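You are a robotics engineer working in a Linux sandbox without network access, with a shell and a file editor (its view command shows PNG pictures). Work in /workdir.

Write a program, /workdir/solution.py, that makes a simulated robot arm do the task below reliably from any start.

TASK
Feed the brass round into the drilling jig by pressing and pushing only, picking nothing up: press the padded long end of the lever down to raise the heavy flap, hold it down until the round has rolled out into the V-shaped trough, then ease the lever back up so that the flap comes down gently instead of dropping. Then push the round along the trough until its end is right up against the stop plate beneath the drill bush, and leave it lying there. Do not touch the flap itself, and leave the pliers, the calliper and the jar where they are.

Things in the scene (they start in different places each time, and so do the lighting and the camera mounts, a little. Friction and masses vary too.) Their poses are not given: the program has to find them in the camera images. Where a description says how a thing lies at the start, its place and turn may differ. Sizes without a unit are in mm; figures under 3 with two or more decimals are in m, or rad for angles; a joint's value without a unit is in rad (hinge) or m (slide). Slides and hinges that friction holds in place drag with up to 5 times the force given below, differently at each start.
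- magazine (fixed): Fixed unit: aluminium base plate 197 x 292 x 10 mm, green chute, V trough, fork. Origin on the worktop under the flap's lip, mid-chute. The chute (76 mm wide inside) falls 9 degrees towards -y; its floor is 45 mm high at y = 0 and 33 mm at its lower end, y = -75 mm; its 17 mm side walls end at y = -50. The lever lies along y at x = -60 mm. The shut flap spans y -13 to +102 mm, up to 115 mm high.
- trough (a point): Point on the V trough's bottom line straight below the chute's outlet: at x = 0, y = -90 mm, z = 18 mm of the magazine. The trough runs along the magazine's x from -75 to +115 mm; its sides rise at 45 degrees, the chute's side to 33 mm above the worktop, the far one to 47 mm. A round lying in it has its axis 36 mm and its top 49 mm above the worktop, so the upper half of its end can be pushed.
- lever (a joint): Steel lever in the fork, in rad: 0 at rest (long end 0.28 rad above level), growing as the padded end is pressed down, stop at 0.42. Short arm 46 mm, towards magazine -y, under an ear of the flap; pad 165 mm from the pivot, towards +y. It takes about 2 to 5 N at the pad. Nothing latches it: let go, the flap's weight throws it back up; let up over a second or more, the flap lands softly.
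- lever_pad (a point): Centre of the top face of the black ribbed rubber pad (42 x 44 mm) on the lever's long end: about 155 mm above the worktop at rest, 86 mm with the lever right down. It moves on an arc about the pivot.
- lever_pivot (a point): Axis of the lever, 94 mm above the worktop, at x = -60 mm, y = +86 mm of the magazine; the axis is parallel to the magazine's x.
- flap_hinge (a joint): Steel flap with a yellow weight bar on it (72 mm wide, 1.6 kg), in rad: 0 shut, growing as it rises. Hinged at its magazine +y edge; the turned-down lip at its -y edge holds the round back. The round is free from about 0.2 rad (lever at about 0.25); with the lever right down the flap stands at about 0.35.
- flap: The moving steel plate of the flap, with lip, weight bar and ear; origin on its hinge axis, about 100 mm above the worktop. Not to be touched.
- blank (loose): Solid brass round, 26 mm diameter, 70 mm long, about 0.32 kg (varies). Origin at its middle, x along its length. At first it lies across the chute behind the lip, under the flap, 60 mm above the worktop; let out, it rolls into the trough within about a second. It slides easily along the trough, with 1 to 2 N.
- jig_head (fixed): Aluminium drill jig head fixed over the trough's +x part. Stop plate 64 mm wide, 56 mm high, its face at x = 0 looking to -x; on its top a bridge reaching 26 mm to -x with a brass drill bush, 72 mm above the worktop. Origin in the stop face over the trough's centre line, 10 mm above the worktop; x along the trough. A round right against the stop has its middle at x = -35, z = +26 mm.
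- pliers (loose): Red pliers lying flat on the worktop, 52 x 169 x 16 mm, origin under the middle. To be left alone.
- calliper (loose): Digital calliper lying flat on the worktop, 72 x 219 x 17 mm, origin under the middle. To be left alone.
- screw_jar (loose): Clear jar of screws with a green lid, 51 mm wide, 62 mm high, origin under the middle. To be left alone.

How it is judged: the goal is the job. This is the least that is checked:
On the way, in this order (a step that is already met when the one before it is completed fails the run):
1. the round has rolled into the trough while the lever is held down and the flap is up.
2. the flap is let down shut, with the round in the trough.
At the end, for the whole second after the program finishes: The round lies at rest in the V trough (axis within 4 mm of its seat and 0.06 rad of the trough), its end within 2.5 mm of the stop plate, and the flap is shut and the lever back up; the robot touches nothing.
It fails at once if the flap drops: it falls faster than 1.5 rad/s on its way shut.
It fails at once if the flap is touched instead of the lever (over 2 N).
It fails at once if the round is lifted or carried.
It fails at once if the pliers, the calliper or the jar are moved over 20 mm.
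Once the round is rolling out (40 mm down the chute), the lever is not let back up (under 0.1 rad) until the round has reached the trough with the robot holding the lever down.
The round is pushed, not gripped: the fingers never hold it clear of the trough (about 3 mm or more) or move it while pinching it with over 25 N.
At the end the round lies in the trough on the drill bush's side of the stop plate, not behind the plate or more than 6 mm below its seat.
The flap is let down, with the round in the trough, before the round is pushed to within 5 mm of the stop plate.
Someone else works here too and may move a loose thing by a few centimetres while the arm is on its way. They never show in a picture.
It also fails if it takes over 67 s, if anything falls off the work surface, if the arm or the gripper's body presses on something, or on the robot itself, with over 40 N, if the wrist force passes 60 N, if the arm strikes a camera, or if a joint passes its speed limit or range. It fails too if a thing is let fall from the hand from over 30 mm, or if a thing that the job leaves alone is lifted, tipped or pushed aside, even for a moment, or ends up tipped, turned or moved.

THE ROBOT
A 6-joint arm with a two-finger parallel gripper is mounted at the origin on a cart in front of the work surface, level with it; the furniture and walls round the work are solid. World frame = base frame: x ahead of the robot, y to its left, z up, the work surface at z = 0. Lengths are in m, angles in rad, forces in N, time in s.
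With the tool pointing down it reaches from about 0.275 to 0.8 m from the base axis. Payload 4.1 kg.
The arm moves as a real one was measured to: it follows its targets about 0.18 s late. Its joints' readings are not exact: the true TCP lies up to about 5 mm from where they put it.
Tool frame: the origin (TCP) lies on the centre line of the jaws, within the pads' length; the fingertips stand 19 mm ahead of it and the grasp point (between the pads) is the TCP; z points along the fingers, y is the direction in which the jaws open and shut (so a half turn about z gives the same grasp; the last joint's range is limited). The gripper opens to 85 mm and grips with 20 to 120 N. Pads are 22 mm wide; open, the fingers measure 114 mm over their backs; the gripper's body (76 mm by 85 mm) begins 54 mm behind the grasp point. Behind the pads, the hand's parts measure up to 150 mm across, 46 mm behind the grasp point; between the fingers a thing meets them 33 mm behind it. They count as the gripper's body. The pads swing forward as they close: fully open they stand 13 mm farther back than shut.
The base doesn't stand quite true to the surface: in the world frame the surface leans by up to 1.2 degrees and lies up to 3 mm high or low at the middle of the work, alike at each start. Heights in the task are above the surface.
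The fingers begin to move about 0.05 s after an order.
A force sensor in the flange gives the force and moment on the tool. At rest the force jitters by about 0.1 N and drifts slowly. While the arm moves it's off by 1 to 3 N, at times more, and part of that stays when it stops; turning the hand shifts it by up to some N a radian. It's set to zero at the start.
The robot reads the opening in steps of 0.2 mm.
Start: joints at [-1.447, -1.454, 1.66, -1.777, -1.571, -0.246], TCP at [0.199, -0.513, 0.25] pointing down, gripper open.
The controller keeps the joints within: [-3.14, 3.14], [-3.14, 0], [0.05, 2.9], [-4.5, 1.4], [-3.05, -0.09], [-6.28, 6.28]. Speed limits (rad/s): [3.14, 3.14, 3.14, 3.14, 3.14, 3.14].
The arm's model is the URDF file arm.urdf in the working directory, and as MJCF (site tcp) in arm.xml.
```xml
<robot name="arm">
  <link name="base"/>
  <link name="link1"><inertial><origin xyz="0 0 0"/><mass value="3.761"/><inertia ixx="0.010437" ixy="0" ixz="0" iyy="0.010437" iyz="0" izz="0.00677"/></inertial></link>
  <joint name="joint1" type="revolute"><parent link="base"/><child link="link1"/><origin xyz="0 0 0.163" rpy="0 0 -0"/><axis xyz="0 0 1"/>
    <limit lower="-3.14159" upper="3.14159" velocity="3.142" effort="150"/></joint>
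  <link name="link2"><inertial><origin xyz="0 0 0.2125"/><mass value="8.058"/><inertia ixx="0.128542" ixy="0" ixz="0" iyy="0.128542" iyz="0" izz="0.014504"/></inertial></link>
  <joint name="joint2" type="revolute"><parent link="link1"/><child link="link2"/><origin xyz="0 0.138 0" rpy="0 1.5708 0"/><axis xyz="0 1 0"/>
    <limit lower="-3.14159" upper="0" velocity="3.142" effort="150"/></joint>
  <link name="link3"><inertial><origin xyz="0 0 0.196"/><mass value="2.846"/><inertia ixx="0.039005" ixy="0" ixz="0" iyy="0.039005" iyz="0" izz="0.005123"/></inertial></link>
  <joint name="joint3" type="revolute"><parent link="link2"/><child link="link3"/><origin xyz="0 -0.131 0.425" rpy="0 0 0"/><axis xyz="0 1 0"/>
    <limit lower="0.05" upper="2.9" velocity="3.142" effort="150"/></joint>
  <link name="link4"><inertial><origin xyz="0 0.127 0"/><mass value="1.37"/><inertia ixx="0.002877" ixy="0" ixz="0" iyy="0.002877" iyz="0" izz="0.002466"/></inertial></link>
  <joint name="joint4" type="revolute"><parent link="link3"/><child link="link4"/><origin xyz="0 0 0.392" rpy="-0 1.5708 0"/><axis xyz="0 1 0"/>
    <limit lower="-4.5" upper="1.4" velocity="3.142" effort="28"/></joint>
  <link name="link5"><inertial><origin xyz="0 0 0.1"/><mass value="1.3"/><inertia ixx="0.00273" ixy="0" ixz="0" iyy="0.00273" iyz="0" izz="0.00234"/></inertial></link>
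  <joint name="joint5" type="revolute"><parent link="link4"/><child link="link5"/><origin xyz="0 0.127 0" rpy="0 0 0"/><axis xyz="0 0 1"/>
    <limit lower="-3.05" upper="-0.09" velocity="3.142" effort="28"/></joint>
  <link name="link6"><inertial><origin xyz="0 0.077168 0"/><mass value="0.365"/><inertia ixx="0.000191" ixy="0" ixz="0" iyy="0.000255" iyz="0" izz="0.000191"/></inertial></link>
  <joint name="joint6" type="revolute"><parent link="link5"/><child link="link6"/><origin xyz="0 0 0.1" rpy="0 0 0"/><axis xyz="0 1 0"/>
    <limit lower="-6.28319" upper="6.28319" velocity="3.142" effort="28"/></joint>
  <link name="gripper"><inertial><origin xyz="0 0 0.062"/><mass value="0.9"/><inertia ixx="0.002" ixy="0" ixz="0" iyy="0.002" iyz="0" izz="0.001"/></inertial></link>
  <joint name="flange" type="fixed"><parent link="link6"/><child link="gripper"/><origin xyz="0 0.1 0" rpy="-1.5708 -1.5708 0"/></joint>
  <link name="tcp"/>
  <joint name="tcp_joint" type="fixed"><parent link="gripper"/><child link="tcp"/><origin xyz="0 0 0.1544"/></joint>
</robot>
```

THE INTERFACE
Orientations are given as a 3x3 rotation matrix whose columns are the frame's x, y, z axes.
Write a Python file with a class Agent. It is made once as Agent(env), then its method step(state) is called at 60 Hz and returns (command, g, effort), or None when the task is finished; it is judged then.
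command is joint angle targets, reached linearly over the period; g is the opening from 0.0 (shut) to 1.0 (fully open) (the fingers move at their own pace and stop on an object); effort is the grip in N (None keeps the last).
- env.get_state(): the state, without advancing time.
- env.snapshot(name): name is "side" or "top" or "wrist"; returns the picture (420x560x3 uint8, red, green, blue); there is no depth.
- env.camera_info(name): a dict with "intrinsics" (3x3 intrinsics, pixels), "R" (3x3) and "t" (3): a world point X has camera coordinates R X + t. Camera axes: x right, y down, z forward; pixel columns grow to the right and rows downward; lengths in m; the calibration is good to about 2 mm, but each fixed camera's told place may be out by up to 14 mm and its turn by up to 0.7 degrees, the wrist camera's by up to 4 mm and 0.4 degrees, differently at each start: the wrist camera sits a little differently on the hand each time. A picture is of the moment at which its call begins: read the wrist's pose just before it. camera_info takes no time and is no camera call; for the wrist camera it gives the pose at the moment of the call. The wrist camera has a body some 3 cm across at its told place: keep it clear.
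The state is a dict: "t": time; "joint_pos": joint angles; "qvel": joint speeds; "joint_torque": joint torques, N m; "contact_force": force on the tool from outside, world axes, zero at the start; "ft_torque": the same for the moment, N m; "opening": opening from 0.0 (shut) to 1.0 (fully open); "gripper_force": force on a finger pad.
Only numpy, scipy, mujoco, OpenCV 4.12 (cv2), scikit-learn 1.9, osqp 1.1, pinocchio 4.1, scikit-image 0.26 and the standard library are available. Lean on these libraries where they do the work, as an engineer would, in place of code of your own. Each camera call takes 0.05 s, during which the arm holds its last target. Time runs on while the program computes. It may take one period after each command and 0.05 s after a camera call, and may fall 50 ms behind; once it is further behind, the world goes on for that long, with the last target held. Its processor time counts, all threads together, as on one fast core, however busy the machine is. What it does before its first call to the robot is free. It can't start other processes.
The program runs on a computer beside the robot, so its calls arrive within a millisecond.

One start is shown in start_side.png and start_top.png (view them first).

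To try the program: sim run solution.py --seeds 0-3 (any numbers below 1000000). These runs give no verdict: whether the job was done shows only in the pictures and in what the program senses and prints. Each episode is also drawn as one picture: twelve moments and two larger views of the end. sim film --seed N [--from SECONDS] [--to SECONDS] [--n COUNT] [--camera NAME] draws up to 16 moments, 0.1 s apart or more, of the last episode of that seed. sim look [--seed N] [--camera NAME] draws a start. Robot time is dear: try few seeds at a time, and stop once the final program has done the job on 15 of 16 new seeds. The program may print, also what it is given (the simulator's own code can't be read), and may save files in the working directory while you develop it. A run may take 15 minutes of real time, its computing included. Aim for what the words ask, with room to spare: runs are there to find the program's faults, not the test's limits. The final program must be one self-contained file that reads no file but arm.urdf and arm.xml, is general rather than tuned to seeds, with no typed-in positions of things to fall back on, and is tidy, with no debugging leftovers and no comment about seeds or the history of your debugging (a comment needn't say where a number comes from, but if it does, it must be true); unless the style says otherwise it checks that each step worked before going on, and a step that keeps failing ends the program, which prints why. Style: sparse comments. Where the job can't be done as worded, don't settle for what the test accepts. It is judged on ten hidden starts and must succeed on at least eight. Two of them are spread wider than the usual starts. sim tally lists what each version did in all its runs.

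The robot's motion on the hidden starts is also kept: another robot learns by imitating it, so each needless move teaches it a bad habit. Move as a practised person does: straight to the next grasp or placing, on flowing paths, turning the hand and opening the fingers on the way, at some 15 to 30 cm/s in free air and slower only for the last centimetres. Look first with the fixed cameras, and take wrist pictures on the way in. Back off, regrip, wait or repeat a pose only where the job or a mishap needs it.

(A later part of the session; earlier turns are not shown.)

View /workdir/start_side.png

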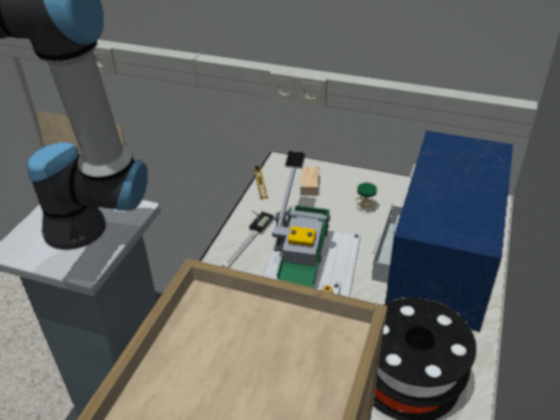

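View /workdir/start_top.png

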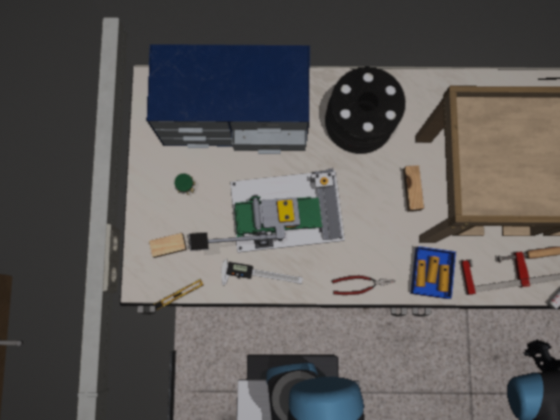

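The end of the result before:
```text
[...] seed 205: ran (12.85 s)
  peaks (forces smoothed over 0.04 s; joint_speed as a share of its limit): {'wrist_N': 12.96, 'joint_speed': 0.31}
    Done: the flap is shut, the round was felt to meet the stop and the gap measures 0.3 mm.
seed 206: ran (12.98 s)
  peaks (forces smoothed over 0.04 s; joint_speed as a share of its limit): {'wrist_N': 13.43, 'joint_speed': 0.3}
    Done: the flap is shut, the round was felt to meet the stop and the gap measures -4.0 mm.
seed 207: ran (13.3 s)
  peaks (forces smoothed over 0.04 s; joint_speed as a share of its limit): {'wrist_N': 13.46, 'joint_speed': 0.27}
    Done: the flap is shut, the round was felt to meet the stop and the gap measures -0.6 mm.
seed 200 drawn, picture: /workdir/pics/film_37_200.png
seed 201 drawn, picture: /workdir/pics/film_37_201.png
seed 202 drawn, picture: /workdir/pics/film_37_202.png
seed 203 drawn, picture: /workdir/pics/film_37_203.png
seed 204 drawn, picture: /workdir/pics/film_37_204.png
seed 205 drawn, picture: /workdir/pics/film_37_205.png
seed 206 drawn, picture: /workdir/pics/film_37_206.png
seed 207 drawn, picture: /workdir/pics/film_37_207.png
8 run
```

```bash
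cd /workdir; sim run solution.py --seeds 208-215 | grep -v 'printed\|drawn'; cat > ends.py <<'E'
import cv2,glob,numpy as np
W=[];T=[]
for s in range(200,216):
    im=cv2.imread(sorted(glob.glob(f'pics/film_*_{s}.png'))[-1])
    a=cv2.resize(im[860:1020,80:330],None,fx=2,fy=2,interpolation=cv2.INTER_CUBIC); cv2.putText(a,str(s),(5,22),0,.8,(0,0,255),2); W.append(a)
    b=cv2.resize(np.hstack([im[50:170,100:230],im[500:620,1000:1130]]),None,fx=1.9,fy=1.9,interpolation=cv2.INTER_CUBIC); cv2.putText(b,str(s),(5,22),0,.8,(0,0,255),2); T.append(b)
for n,X in(('e1',W),('e2',T)): cv2.imwrite(f'pics/{n}.png',np.vstack([np.hstack(X[i:i+4]) for i in range(0,16,4)]))
E
python3 ends.py
```

View /workdir/pics/e1.png

View /workdir/pics/e2.png

```text
seed 208: ran (13.58 s)
  peaks (forces smoothed over 0.04 s; joint_speed as a share of its limit): {'wrist_N': 12.57, 'joint_speed': 0.28}
    Done: the flap is shut, the round was felt to meet the stop and the gap measures -0.2 mm.
seed 209: ran (13.0 s)
  peaks (forces smoothed over 0.04 s; joint_speed as a share of its limit): {'wrist_N': 12.52, 'joint_speed': 0.32}
    Done: the flap is shut, the round was felt to meet the stop and the gap measures -0.4 mm.
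seed 210: ran (12.83 s)
  peaks (forces smoothed over 0.04 s; joint_speed as a share of its limit): {'wrist_N': 14.04, 'joint_speed': 0.27}
    Done: the flap is shut, the round was felt to meet the stop and the gap measures -0.9 mm.
seed 211: ran (12.83 s)
  peaks (forces smoothed over 0.04 s; joint_speed as a share of its limit): {'wrist_N': 13.32, 'joint_speed': 0.27}
    Done: the flap is shut, the round was felt to meet the stop and the gap measures -0.6 mm.
seed 212: ran (12.77 s)
  peaks (forces smoothed over 0.04 s; joint_speed as a share of its limit): {'wrist_N': 13.45, 'joint_speed': 0.26}
    Done: the flap is shut, the round was felt to meet the stop and the gap measures -0.6 mm.
seed 213: ran (13.1 s)
  peaks (forces smoothed over 0.04 s; joint_speed as a share of its limit): {'wrist_N': 13.64, 'joint_speed': 0.28}
    Done: the flap is shut, the round was felt to meet the stop and the gap measures -0.8 mm.
seed 214: ran (12.58 s)
  peaks (forces smoothed over 0.04 s; joint_speed as a share of its limit): {'wrist_N': 13.8, 'joint_speed': 0.25}
    Done: the flap is shut, the round was felt to meet the stop and the gap measures -0.1 mm.
seed 215: ran (12.73 s)
  peaks (forces smoothed over 0.04 s; joint_speed as a share of its limit): {'wrist_N': 14.62, 'joint_speed': 0.25}
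    Done: the flap is shut, the round was felt to meet the stop and the gap measures -0.6 mm.
8 run
```

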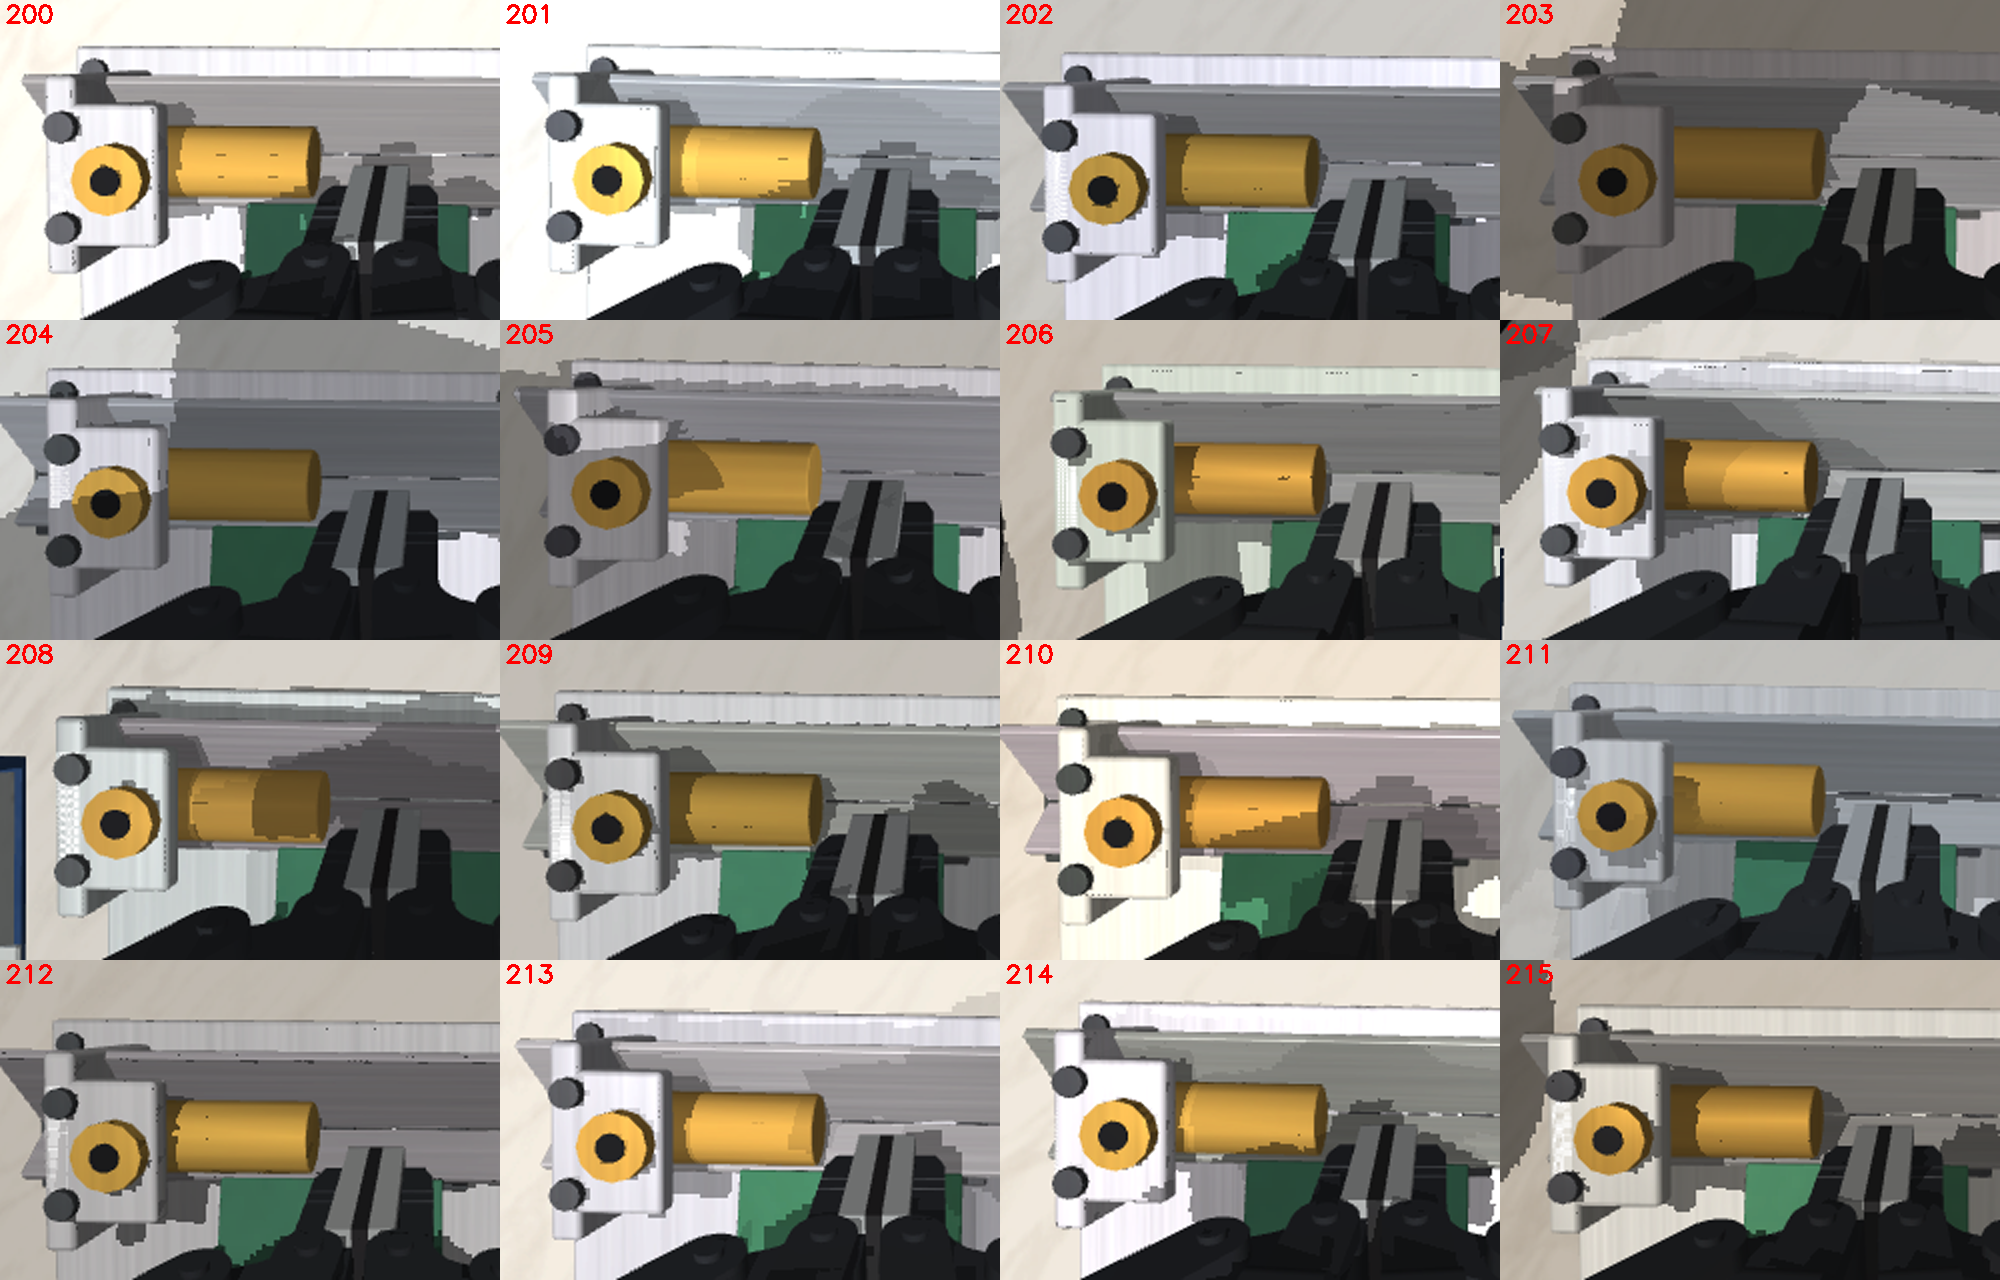

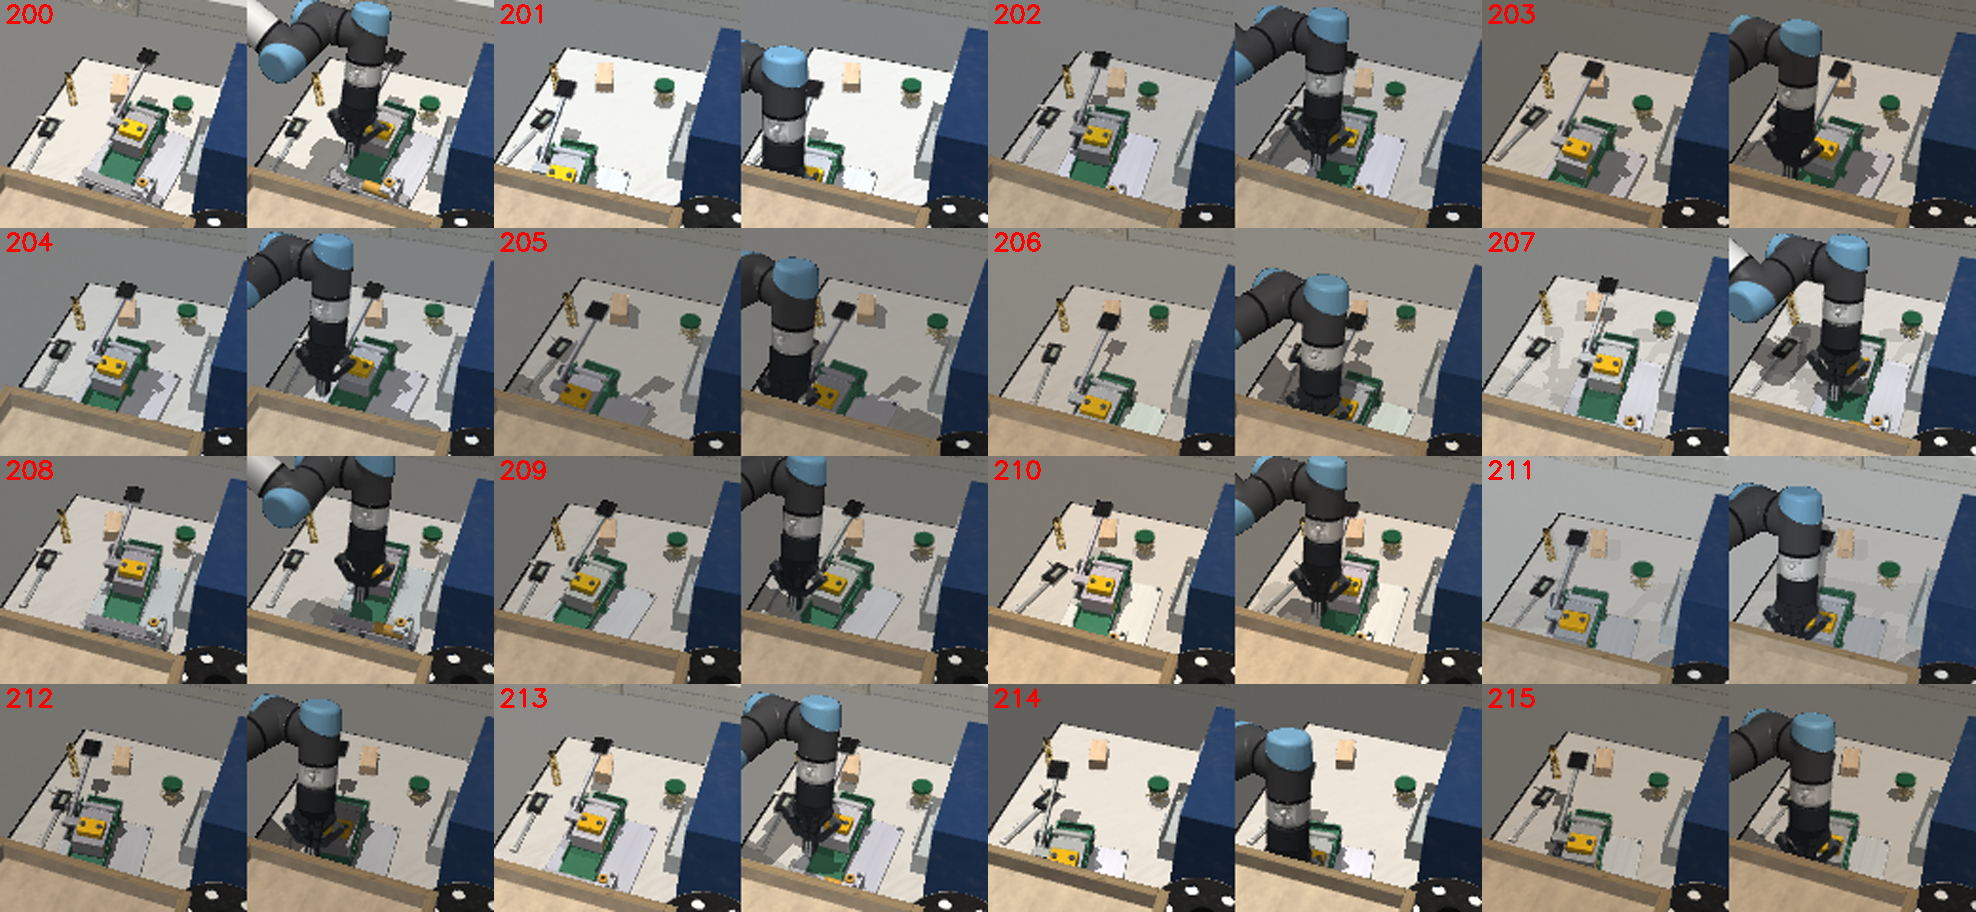

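```bash
cd /workdir; sim tally solution.py; sed -n '1,/^class Agent/p' solution.py; grep -n -i 'seed\|dbg\|pickle' solution.py; rm -f ed*.py f1.py f2.py dbg.py t.py t2.py t3.py t4.py v.py o.txt; awk 'length>110' solution.py
```

```text
version 1, cap.py: 8 runs, on seeds 0-7; peak wrist force 0 N, highest fall 0 mm, largest shift of a thing to be left alone 0 mm
version 2, scout.py: 2 runs, on seeds 0,5; peak wrist force 1 N, highest fall 0 mm, largest shift of a thing to be left alone 0 mm
version 3, dbg.py: 1 runs, on seeds 0; peak wrist force 14 N, highest fall 1 mm, largest shift of a thing to be left alone 0 mm
version 4, dbg.py: 6 runs, on seeds 1-6; peak wrist force 13 N, highest fall 4 mm, largest shift of a thing to be left alone 0 mm
version 5, f1.py: 1 runs, on seeds 7; peak wrist force 14 N, highest fall 4 mm, largest shift of a thing to be left alone 0 mm
version 6, f2.py: 1 runs, on seeds 8; peak wrist force 44 N, highest fall 4 mm, largest shift of a thing to be left alone 0 mm
version 7, solution.py: 8 runs, on seeds 100-107; peak wrist force 16 N, highest fall 5 mm, largest shift of a thing to be left alone 0 mm
version 8, dbg.py: 1 runs, on seeds 100; peak wrist force 15 N, highest fall 4 mm, largest shift of a thing to be left alone 0 mm
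version 9, solution.py as it stands: 17 runs, on seeds 100,200-215; peak wrist force 16 N, highest fall 4 mm, largest shift of a thing to be left alone 0 mm
"""Feed the brass round into the drilling jig: press the lever, ease it up, push the round home.

Places are in the magazine's frame unless named otherwise. The top camera finds the magazine
roughly; wrist pictures taken on the move refine it. All work is done with the shut fingertips.
"""
from functools import cached_property

import cv2
import mujoco
import numpy as np
from scipy.ndimage import convolve1d, label, map_coordinates
from scipy.optimize import least_squares, minimize
from scipy.spatial.transform import Rotation

cv2.setNumThreads(1)

DT = 1 / 60
SNAPSHOT_TIME = 0.05

TIP_AHEAD = 0.019
TIP_HALF_WIDTH = 0.011
TIP_HALF_THICKNESS = 0.011
HAND_DOWN = np.array([[0., -1, 0], [-1, 0, 0], [0, 0, -1]])  # jaws along the trough, camera to -y

PIVOT = np.array([-0.060, 0.086, 0.094])
LEVER_ARM, PAD_RISE, LEVER_SLOPE = 0.165, 0.016, 0.28
LEVER_FREE, LEVER_PRESSED, LEVER_STOP = 0.25, 0.37, 0.42
BAR = np.array([0, 0.019, 0.112])
TROUGH_Y, TROUGH_START = -0.090, -0.075
ROUND_LENGTH, ROUND_TOP, ROUND_BOTTOM = 0.070, 0.048, 0.027
BUSH_Z, BUSH_TO_STOP = 0.072, 0.013
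PUSH_Y, PUSH_Z = -0.092, 0.037
PUSH_LEAN = 0.26  # leaning towards the chute keeps the camera over the base plate, off the furniture

# Dark discs seen from above: x, y, z, radius. The jig head's x are counted from the bush.
MARKS = np.array([
    [0.0180, 0.0191, 0.1140, 0.0055], [-0.0180, 0.0191, 0.1140, 0.0055],
    [0.1060, 0.1490, 0.0132, 0.0055], [-0.0705, 0.1490, 0.0132, 0.0055],
    [0.0, TROUGH_Y, BUSH_Z, 0.0042],
    [0.0157, TROUGH_Y - 0.016, 0.067, 0.005], [0.0157, TROUGH_Y + 0.016, 0.067, 0.005]])
ON_FLAP, ON_JIG = [0, 1], [4, 5, 6]

BUMP_FORCE, JAM_FORCE, STOP_FORCE = 19.0, 11.0, 7.5
TRIES = 3
WHITE = 200
AS_TOLD = np.zeros(7)


class Failure(Exception):
    pass


def turn(vector):
    return cv2.Rodrigues(np.asarray(vector, float))[0]


def ease(share):
    return 0.5 - 0.5 * np.cos(np.pi * np.clip(share, 0, 1))


def grid(xs, ys, z):
    return np.array([(x, y, z) for x in xs for y in ys])


def tip_on_pad(angle):
    """Where the fingertips' middle is when they hold the lever at this angle."""
    slope = LEVER_SLOPE - angle
    c, s = np.cos(slope), np.sin(slope)
    return PIVOT + [0, LEVER_ARM * c - PAD_RISE * s,
                    LEVER_ARM * s + PAD_RISE * c + TIP_HALF_WIDTH * abs(s / c)]


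def timed_path(start, legs, blend):
    """Sample straight legs of (point, speed) once a period, rounded over `blend` seconds."""
    points = np.array([start] + [point for point, _ in legs], float)
    lengths = np.linalg.norm(np.diff(points, axis=0), axis=1)
    times = np.r_[0, np.cumsum(lengths / [speed for _, speed in legs])]
    t = np.arange(-blend / 2, times[-1] + blend / 2 + DT, DT)
    path = np.column_stack([np.interp(t, times, axis) for axis in points.T])
    window = np.hanning(int(blend / DT) | 1)
    return convolve1d(path, window / window.sum(), axis=0, mode="nearest")


class Arm:
    def __init__(self):
        self.model = mujoco.MjModel.from_xml_path("arm.xml")
        self.data = mujoco.MjData(self.model)

    def tip(self, q):
        self.data.qpos[:] = q
        mujoco.mj_kinematics(self.model, self.data)
        site = self.data.site("tcp")
        R = site.xmat.reshape(3, 3).copy()
        return site.xpos + TIP_AHEAD * R[:, 2], R

    def motion(self, q, qvel):
        """The hand's velocity as a 3x4 matrix that gives the velocity of a world point on it."""
        (p0, R0), (p1, R1) = self.tip(q - qvel * DT), self.tip(q)
        spin = R1 @ R0.T
        return np.c_[spin - np.eye(3), p1 - spin @ p0] / DT

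    def solve(self, point, R, q):
        jacobian = np.zeros((6, 6))
        for _ in range(8):
            at, turned = self.tip(q)
            error = np.r_[point - at, Rotation.from_matrix(R @ turned.T).as_rotvec()]
            if np.abs(error).max() < 1e-5:
                return q
            mujoco.mj_comPos(self.model, self.data)
            mujoco.mj_jac(self.model, self.data, jacobian[:3], jacobian[3:], at,
                          self.model.body("gripper").id)
            q = q + np.linalg.solve(jacobian, error)
        raise Failure("the work is out of the arm's reach")


class View:
    """A picture and its camera. A pose is the magazine's origin and rotation vector."""

    def __init__(self, info, image, motion=np.zeros((3, 4))):
        self.motion = motion
        self.K, self.R, self.t = (np.asarray(info[key], float) for key in ("intrinsics", "R", "t"))
        self.eye = -self.R.T @ self.t
        # The worktop is the brightest large thing in view and serves as white.
        black, white = np.percentile(image[::6, ::6].reshape(-1, 3), [0.5, 90], axis=0)
        self.r, self.g, self.b = (cv2.addWeighted(plane, gain, plane, 0, -gain * low) for plane, low, gain
                                  in zip(cv2.split(image), black, WHITE / (white - black + 1)))
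        self.value = cv2.max(cv2.max(self.r, self.g), self.b).astype(np.float32)

    @cached_property
    def yellow(self):
        return cv2.subtract(cv2.min(self.r, self.g), self.b) / (self.value + 15)

    @cached_property
    def green(self):
        return cv2.subtract(self.g, cv2.max(self.r, self.b)) / (self.value + 15)

    def project(self, points, pose, mount=AS_TOLD):
        """Pixels of magazine points.

        `mount` corrects the camera's told place and turn, and ends with the time by which a
        motion-blurred picture trails the camera.
        """
        world = points @ turn(pose[3:]).T + pose[:3]
        return self.pixels(world + mount[6] * (world @ self.motion[:, :3].T + self.motion[:, 3]), mount)

    def pixels(self, world, mount):
        seen = ((world @ self.R.T + self.t) @ turn(mount[3:6]).T + mount[:3]) @ self.K.T
        return seen[:, :2] / seen[:, 2:]

    def sample(self, channel, points, pose, mount=AS_TOLD):
        return map_coordinates(channel, self.project(points, pose, mount).T[::-1], order=1)

    def on_level(self, pixel, z):
        ray = self.R.T @ np.linalg.solve(self.K, [*pixel, 1])
        return self.eye + ray * (z - self.eye[2]) / ray[2]


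def find_magazine(view):
    """Match the yellow bar, the green chute and the black pad in the top picture."""
    maps = np.clip([view.yellow / 0.6, view.green / 0.25, 1.2 - 2 * view.value / WHITE], 0, 1)
    yellow, green, dark = range(3)

    def square(centre, half_x, half_y, edge_only=False):
        unit = grid(np.linspace(-1, 1, 5), np.linspace(-1, 1, 5), 0)
        if edge_only:
            unit = unit[np.abs(unit).max(axis=1) == 1]
        return centre + unit * [half_x, half_y, 0]

    pad = tip_on_pad(0) - [0, 0, 0.003]
    parts = [(yellow, square(BAR, 0.026, 0.018), 1), (yellow, square(BAR, 0.031, 0.023, True), -0.5),
             (dark, square(pad, 0.018, 0.018), 1), (dark, square(pad, 0.024, 0.024, True), -0.5),
             (green, square([0, -0.048, 0.037], 0.032, 0.020), 1),
             (green, square([0, 0.135, 0.066], 0.032, 0.012), 0.5)]
    points = np.vstack([p for _, p, _ in parts])
    channels = np.concatenate([[channel] * len(p) for channel, p, _ in parts])
    weights = np.concatenate([[weight / len(p)] * len(p) for _, p, weight in parts])

    def full(x):
        return np.array([x[0], x[1], 0, 0, 0, x[2]])

    def misfit(x):
        u, v = view.project(points, full(x)).T
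        return -weights @ map_coordinates(maps, [channels, v, u], order=1)

    _, _, stats, centres = cv2.connectedComponentsWithStats((view.yellow > 0.35).astype(np.uint8))
    guesses = []
    for box, centre in zip(stats[1:], centres[1:]):
        x, y = np.round(centre).astype(int)
        if box[4] > 100 and maps[green, max(y - 30, 0):y + 30, max(x - 30, 0):x + 30].sum() > 100:
            bar = view.on_level(centre, BAR[2])
            guesses += [np.r_[(bar - turn([0, 0, yaw]) @ BAR)[:2], yaw]
                        for yaw in np.arange(-np.pi, np.pi, 0.07)]
    if not guesses:
        return None
    guess = min(guesses, key=misfit)
    simplex = guess + np.vstack([np.zeros(3), np.diag([0.003, 0.003, 0.02])])
    best = minimize(misfit, guess, method="Nelder-Mead",
                    options=dict(initial_simplex=simplex, xatol=3e-4, fatol=1e-3))
    return full(best.x) if best.fun < -1.8 else None


def find_bush(view, pose):
    xs = np.arange(0.030, 0.115, 0.001)
    profile = view.sample(view.yellow, grid(xs, TROUGH_Y + np.linspace(-0.008, 0.008, 5), BUSH_Z), pose)
    profile = np.convolve(profile.reshape(len(xs), -1).mean(axis=1), np.ones(21) / 21, "same")
    return xs[profile.argmax()] if profile.max() > 0.15 else None


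def find_round(view, pose, bush_x, mount=AS_TOLD):
    """The x of the round's rear end if it lies in the trough, else None."""
    xs = np.arange(TROUGH_START - 0.02, bush_x - 0.022, 0.0005)
    points = grid(xs, TROUGH_Y + np.linspace(-0.005, 0.005, 5), ROUND_TOP)
    profile = view.sample(view.yellow, points, pose, mount).reshape(len(xs), -1).mean(axis=1)
    level = np.sort(profile)[-40]
    if level < 0.22:
        return None
    runs, _ = label(profile > 0.55 * level)
    brass = xs[runs == np.bincount(runs)[1:].argmax() + 1]
    if np.ptp(brass) < 0.015:
        return None
    # Seen from behind, the outline is the end face's lower rim.
    eye = turn(pose[3:]).T @ (view.eye - pose[:3])
    return brass[0] + max(brass[0] - eye[0], 0) * (ROUND_TOP - ROUND_BOTTOM) / (eye[2] - ROUND_TOP)


class Survey:
    """The magazine's pose, the bush's x and the wrist camera's mount, fitted to wrist pictures."""
    PRIOR = np.r_[0.02, 0.02, 0.008, 0.015, 0.015, 0.03, 0.005,
                  0.0023, 0.0023, 0.0023, 0.004, 0.004, 0.012, 0.008]
    CELL = 0.0007

    def __init__(self, pose, bush_x):
        self.rough = np.r_[pose, bush_x, AS_TOLD]
        self.x = self.rough.copy()
        self.sightings = []
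        self.brightest = 0

    pose = property(lambda self: self.x[:6])
    bush_x = property(lambda self: self.x[6])
    mount = property(lambda self: self.x[7:])

    @staticmethod
    def marks(bush_x):
        points = MARKS[:, :3].copy()
        points[ON_JIG, 0] += bush_x
        return points

    @staticmethod
    def in_clear(pixels):
        """Inside the wrist picture and off the hand, which fills its lower part."""
        u, v = pixels.T
        return (u > 10) & (u < 550) & (v > 10) & (v < np.minimum(215 + 0.6 * np.abs(u - 256), 400))

    def disc_scores(self, view, point, radius, reach):
        """How well a dark disc fits at each cell of a level patch round the point."""
        rim = round(1.5 * radius / self.CELL)
        half = reach + rim
        corners = np.float32([[-1, -1], [1, -1], [1, 1], [-1, 1]]) * half
        pixels = view.project(point + np.c_[corners * self.CELL, np.zeros(4)], self.pose, self.mount)
        warp = cv2.getPerspectiveTransform(np.float32(pixels), corners + half)
        patch = cv2.warpPerspective(view.value, warp, (2 * half + 1,) * 2, borderMode=cv2.BORDER_REPLICATE)
        distance = np.hypot(*np.mgrid[-rim:rim + 1, -rim:rim + 1])
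        disc = np.float32(np.clip(distance - radius / self.CELL + 0.5, 0, 1))
        return cv2.matchTemplate(np.log(patch + 20), disc, cv2.TM_CCOEFF_NORMED)

    def find_marks(self, view):
        """Pixels of the marks by index: first their common shift, then each one near it."""
        slack = 7
        reach = 22 if self.sightings else 60
        points = self.marks(self.bush_x)
        scores = {i: self.disc_scores(view, points[i], MARKS[i, 3], reach)
                  for i in np.flatnonzero(self.in_clear(view.project(points, self.pose, self.mount)))}
        if not scores:
            return {}
        spread = np.ones((2 * slack + 1,) * 2, np.uint8)
        votes = sum(cv2.dilate(np.maximum(score - 0.5, 0), spread) for score in scores.values())
        near = np.zeros(votes.shape, np.uint8)
        near[np.unravel_index(cv2.blur(votes, (5, 5)).argmax(), votes.shape)] = 1
        near = cv2.dilate(near, spread)
        found = {}
        for i, score in scores.items():
            _, peak, _, _ = cv2.minMaxLoc(score, near)
            if peak > 0.65:
                moments = cv2.moments(np.maximum(score - 0.85 * peak, 0) * cv2.dilate(near, spread[:5, :5]))
                cell = np.array([moments["m10"], moments["m01"]]) / moments["m00"] - reach
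                pixel = view.project(points[i:i + 1] + np.r_[cell * self.CELL, 0], self.pose, self.mount)
                if self.in_clear(pixel)[0]:
                    found[i] = pixel[0]
        return found

    def find_fingertips(self, view, edge):
        """Pixel of the tips' front edge, taken against the brightest background so far."""
        u, v = np.round(view.pixels(edge[None], AS_TOLD)[0]).astype(int)
        self.brightest = np.maximum(self.brightest, view.value)
        outline = np.ones((11, 39), np.float32)
        outline[6:, 6:-6] = 0
        window = self.brightest[v - 22:v + 22, u - 36:u + 36]
        _, peak, _, (du, dv) = cv2.minMaxLoc(cv2.matchTemplate(window, outline, cv2.TM_CCOEFF_NORMED))
        return np.array([u - 36 + du + 19, v - 22 + dv + 5.5]) if peak > 0.75 else None

    def add(self, view, tip_edge):
        """Take in a wrist picture; returns the indices of the marks that it confirms."""
        found = self.find_marks(view)
        tips = self.find_fingertips(view, tip_edge)
        unmistakable = len(found) >= 3 or all(mark in found for mark in ON_FLAP)
        if not (unmistakable or (found and self.sightings)):
            return []
        self.sightings.append((view, list(found), np.array(list(found.values()))))

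        def errors(x, sighting):
            seen_in, indices, pixels = sighting
            return seen_in.project(self.marks(x[6])[indices], x[:6], x[7:]) - pixels

        def residuals(x):
            # The arm's own error changes with its pose, so older pictures count for less.
            parts = [0.8 ** age * errors(x, sighting).ravel()
                     for age, sighting in enumerate(self.sightings[:-7:-1])]
            if tips is not None:
                parts.append(view.pixels(tip_edge[None], x[7:])[0] - tips)
            return np.concatenate(parts + [(x - self.rough) / self.PRIOR])

        loss = "soft_l1" if len(self.sightings) > 1 else "linear"
        self.x = least_squares(residuals, self.x, x_scale=self.PRIOR, loss=loss, f_scale=1.5,
                               max_nfev=8, ftol=1e-3).x
        misses = np.linalg.norm(errors(self.x, self.sightings[-1]), axis=1)
        return [i for i, miss in zip(found, misses) if miss < 4]


class Agent:
```

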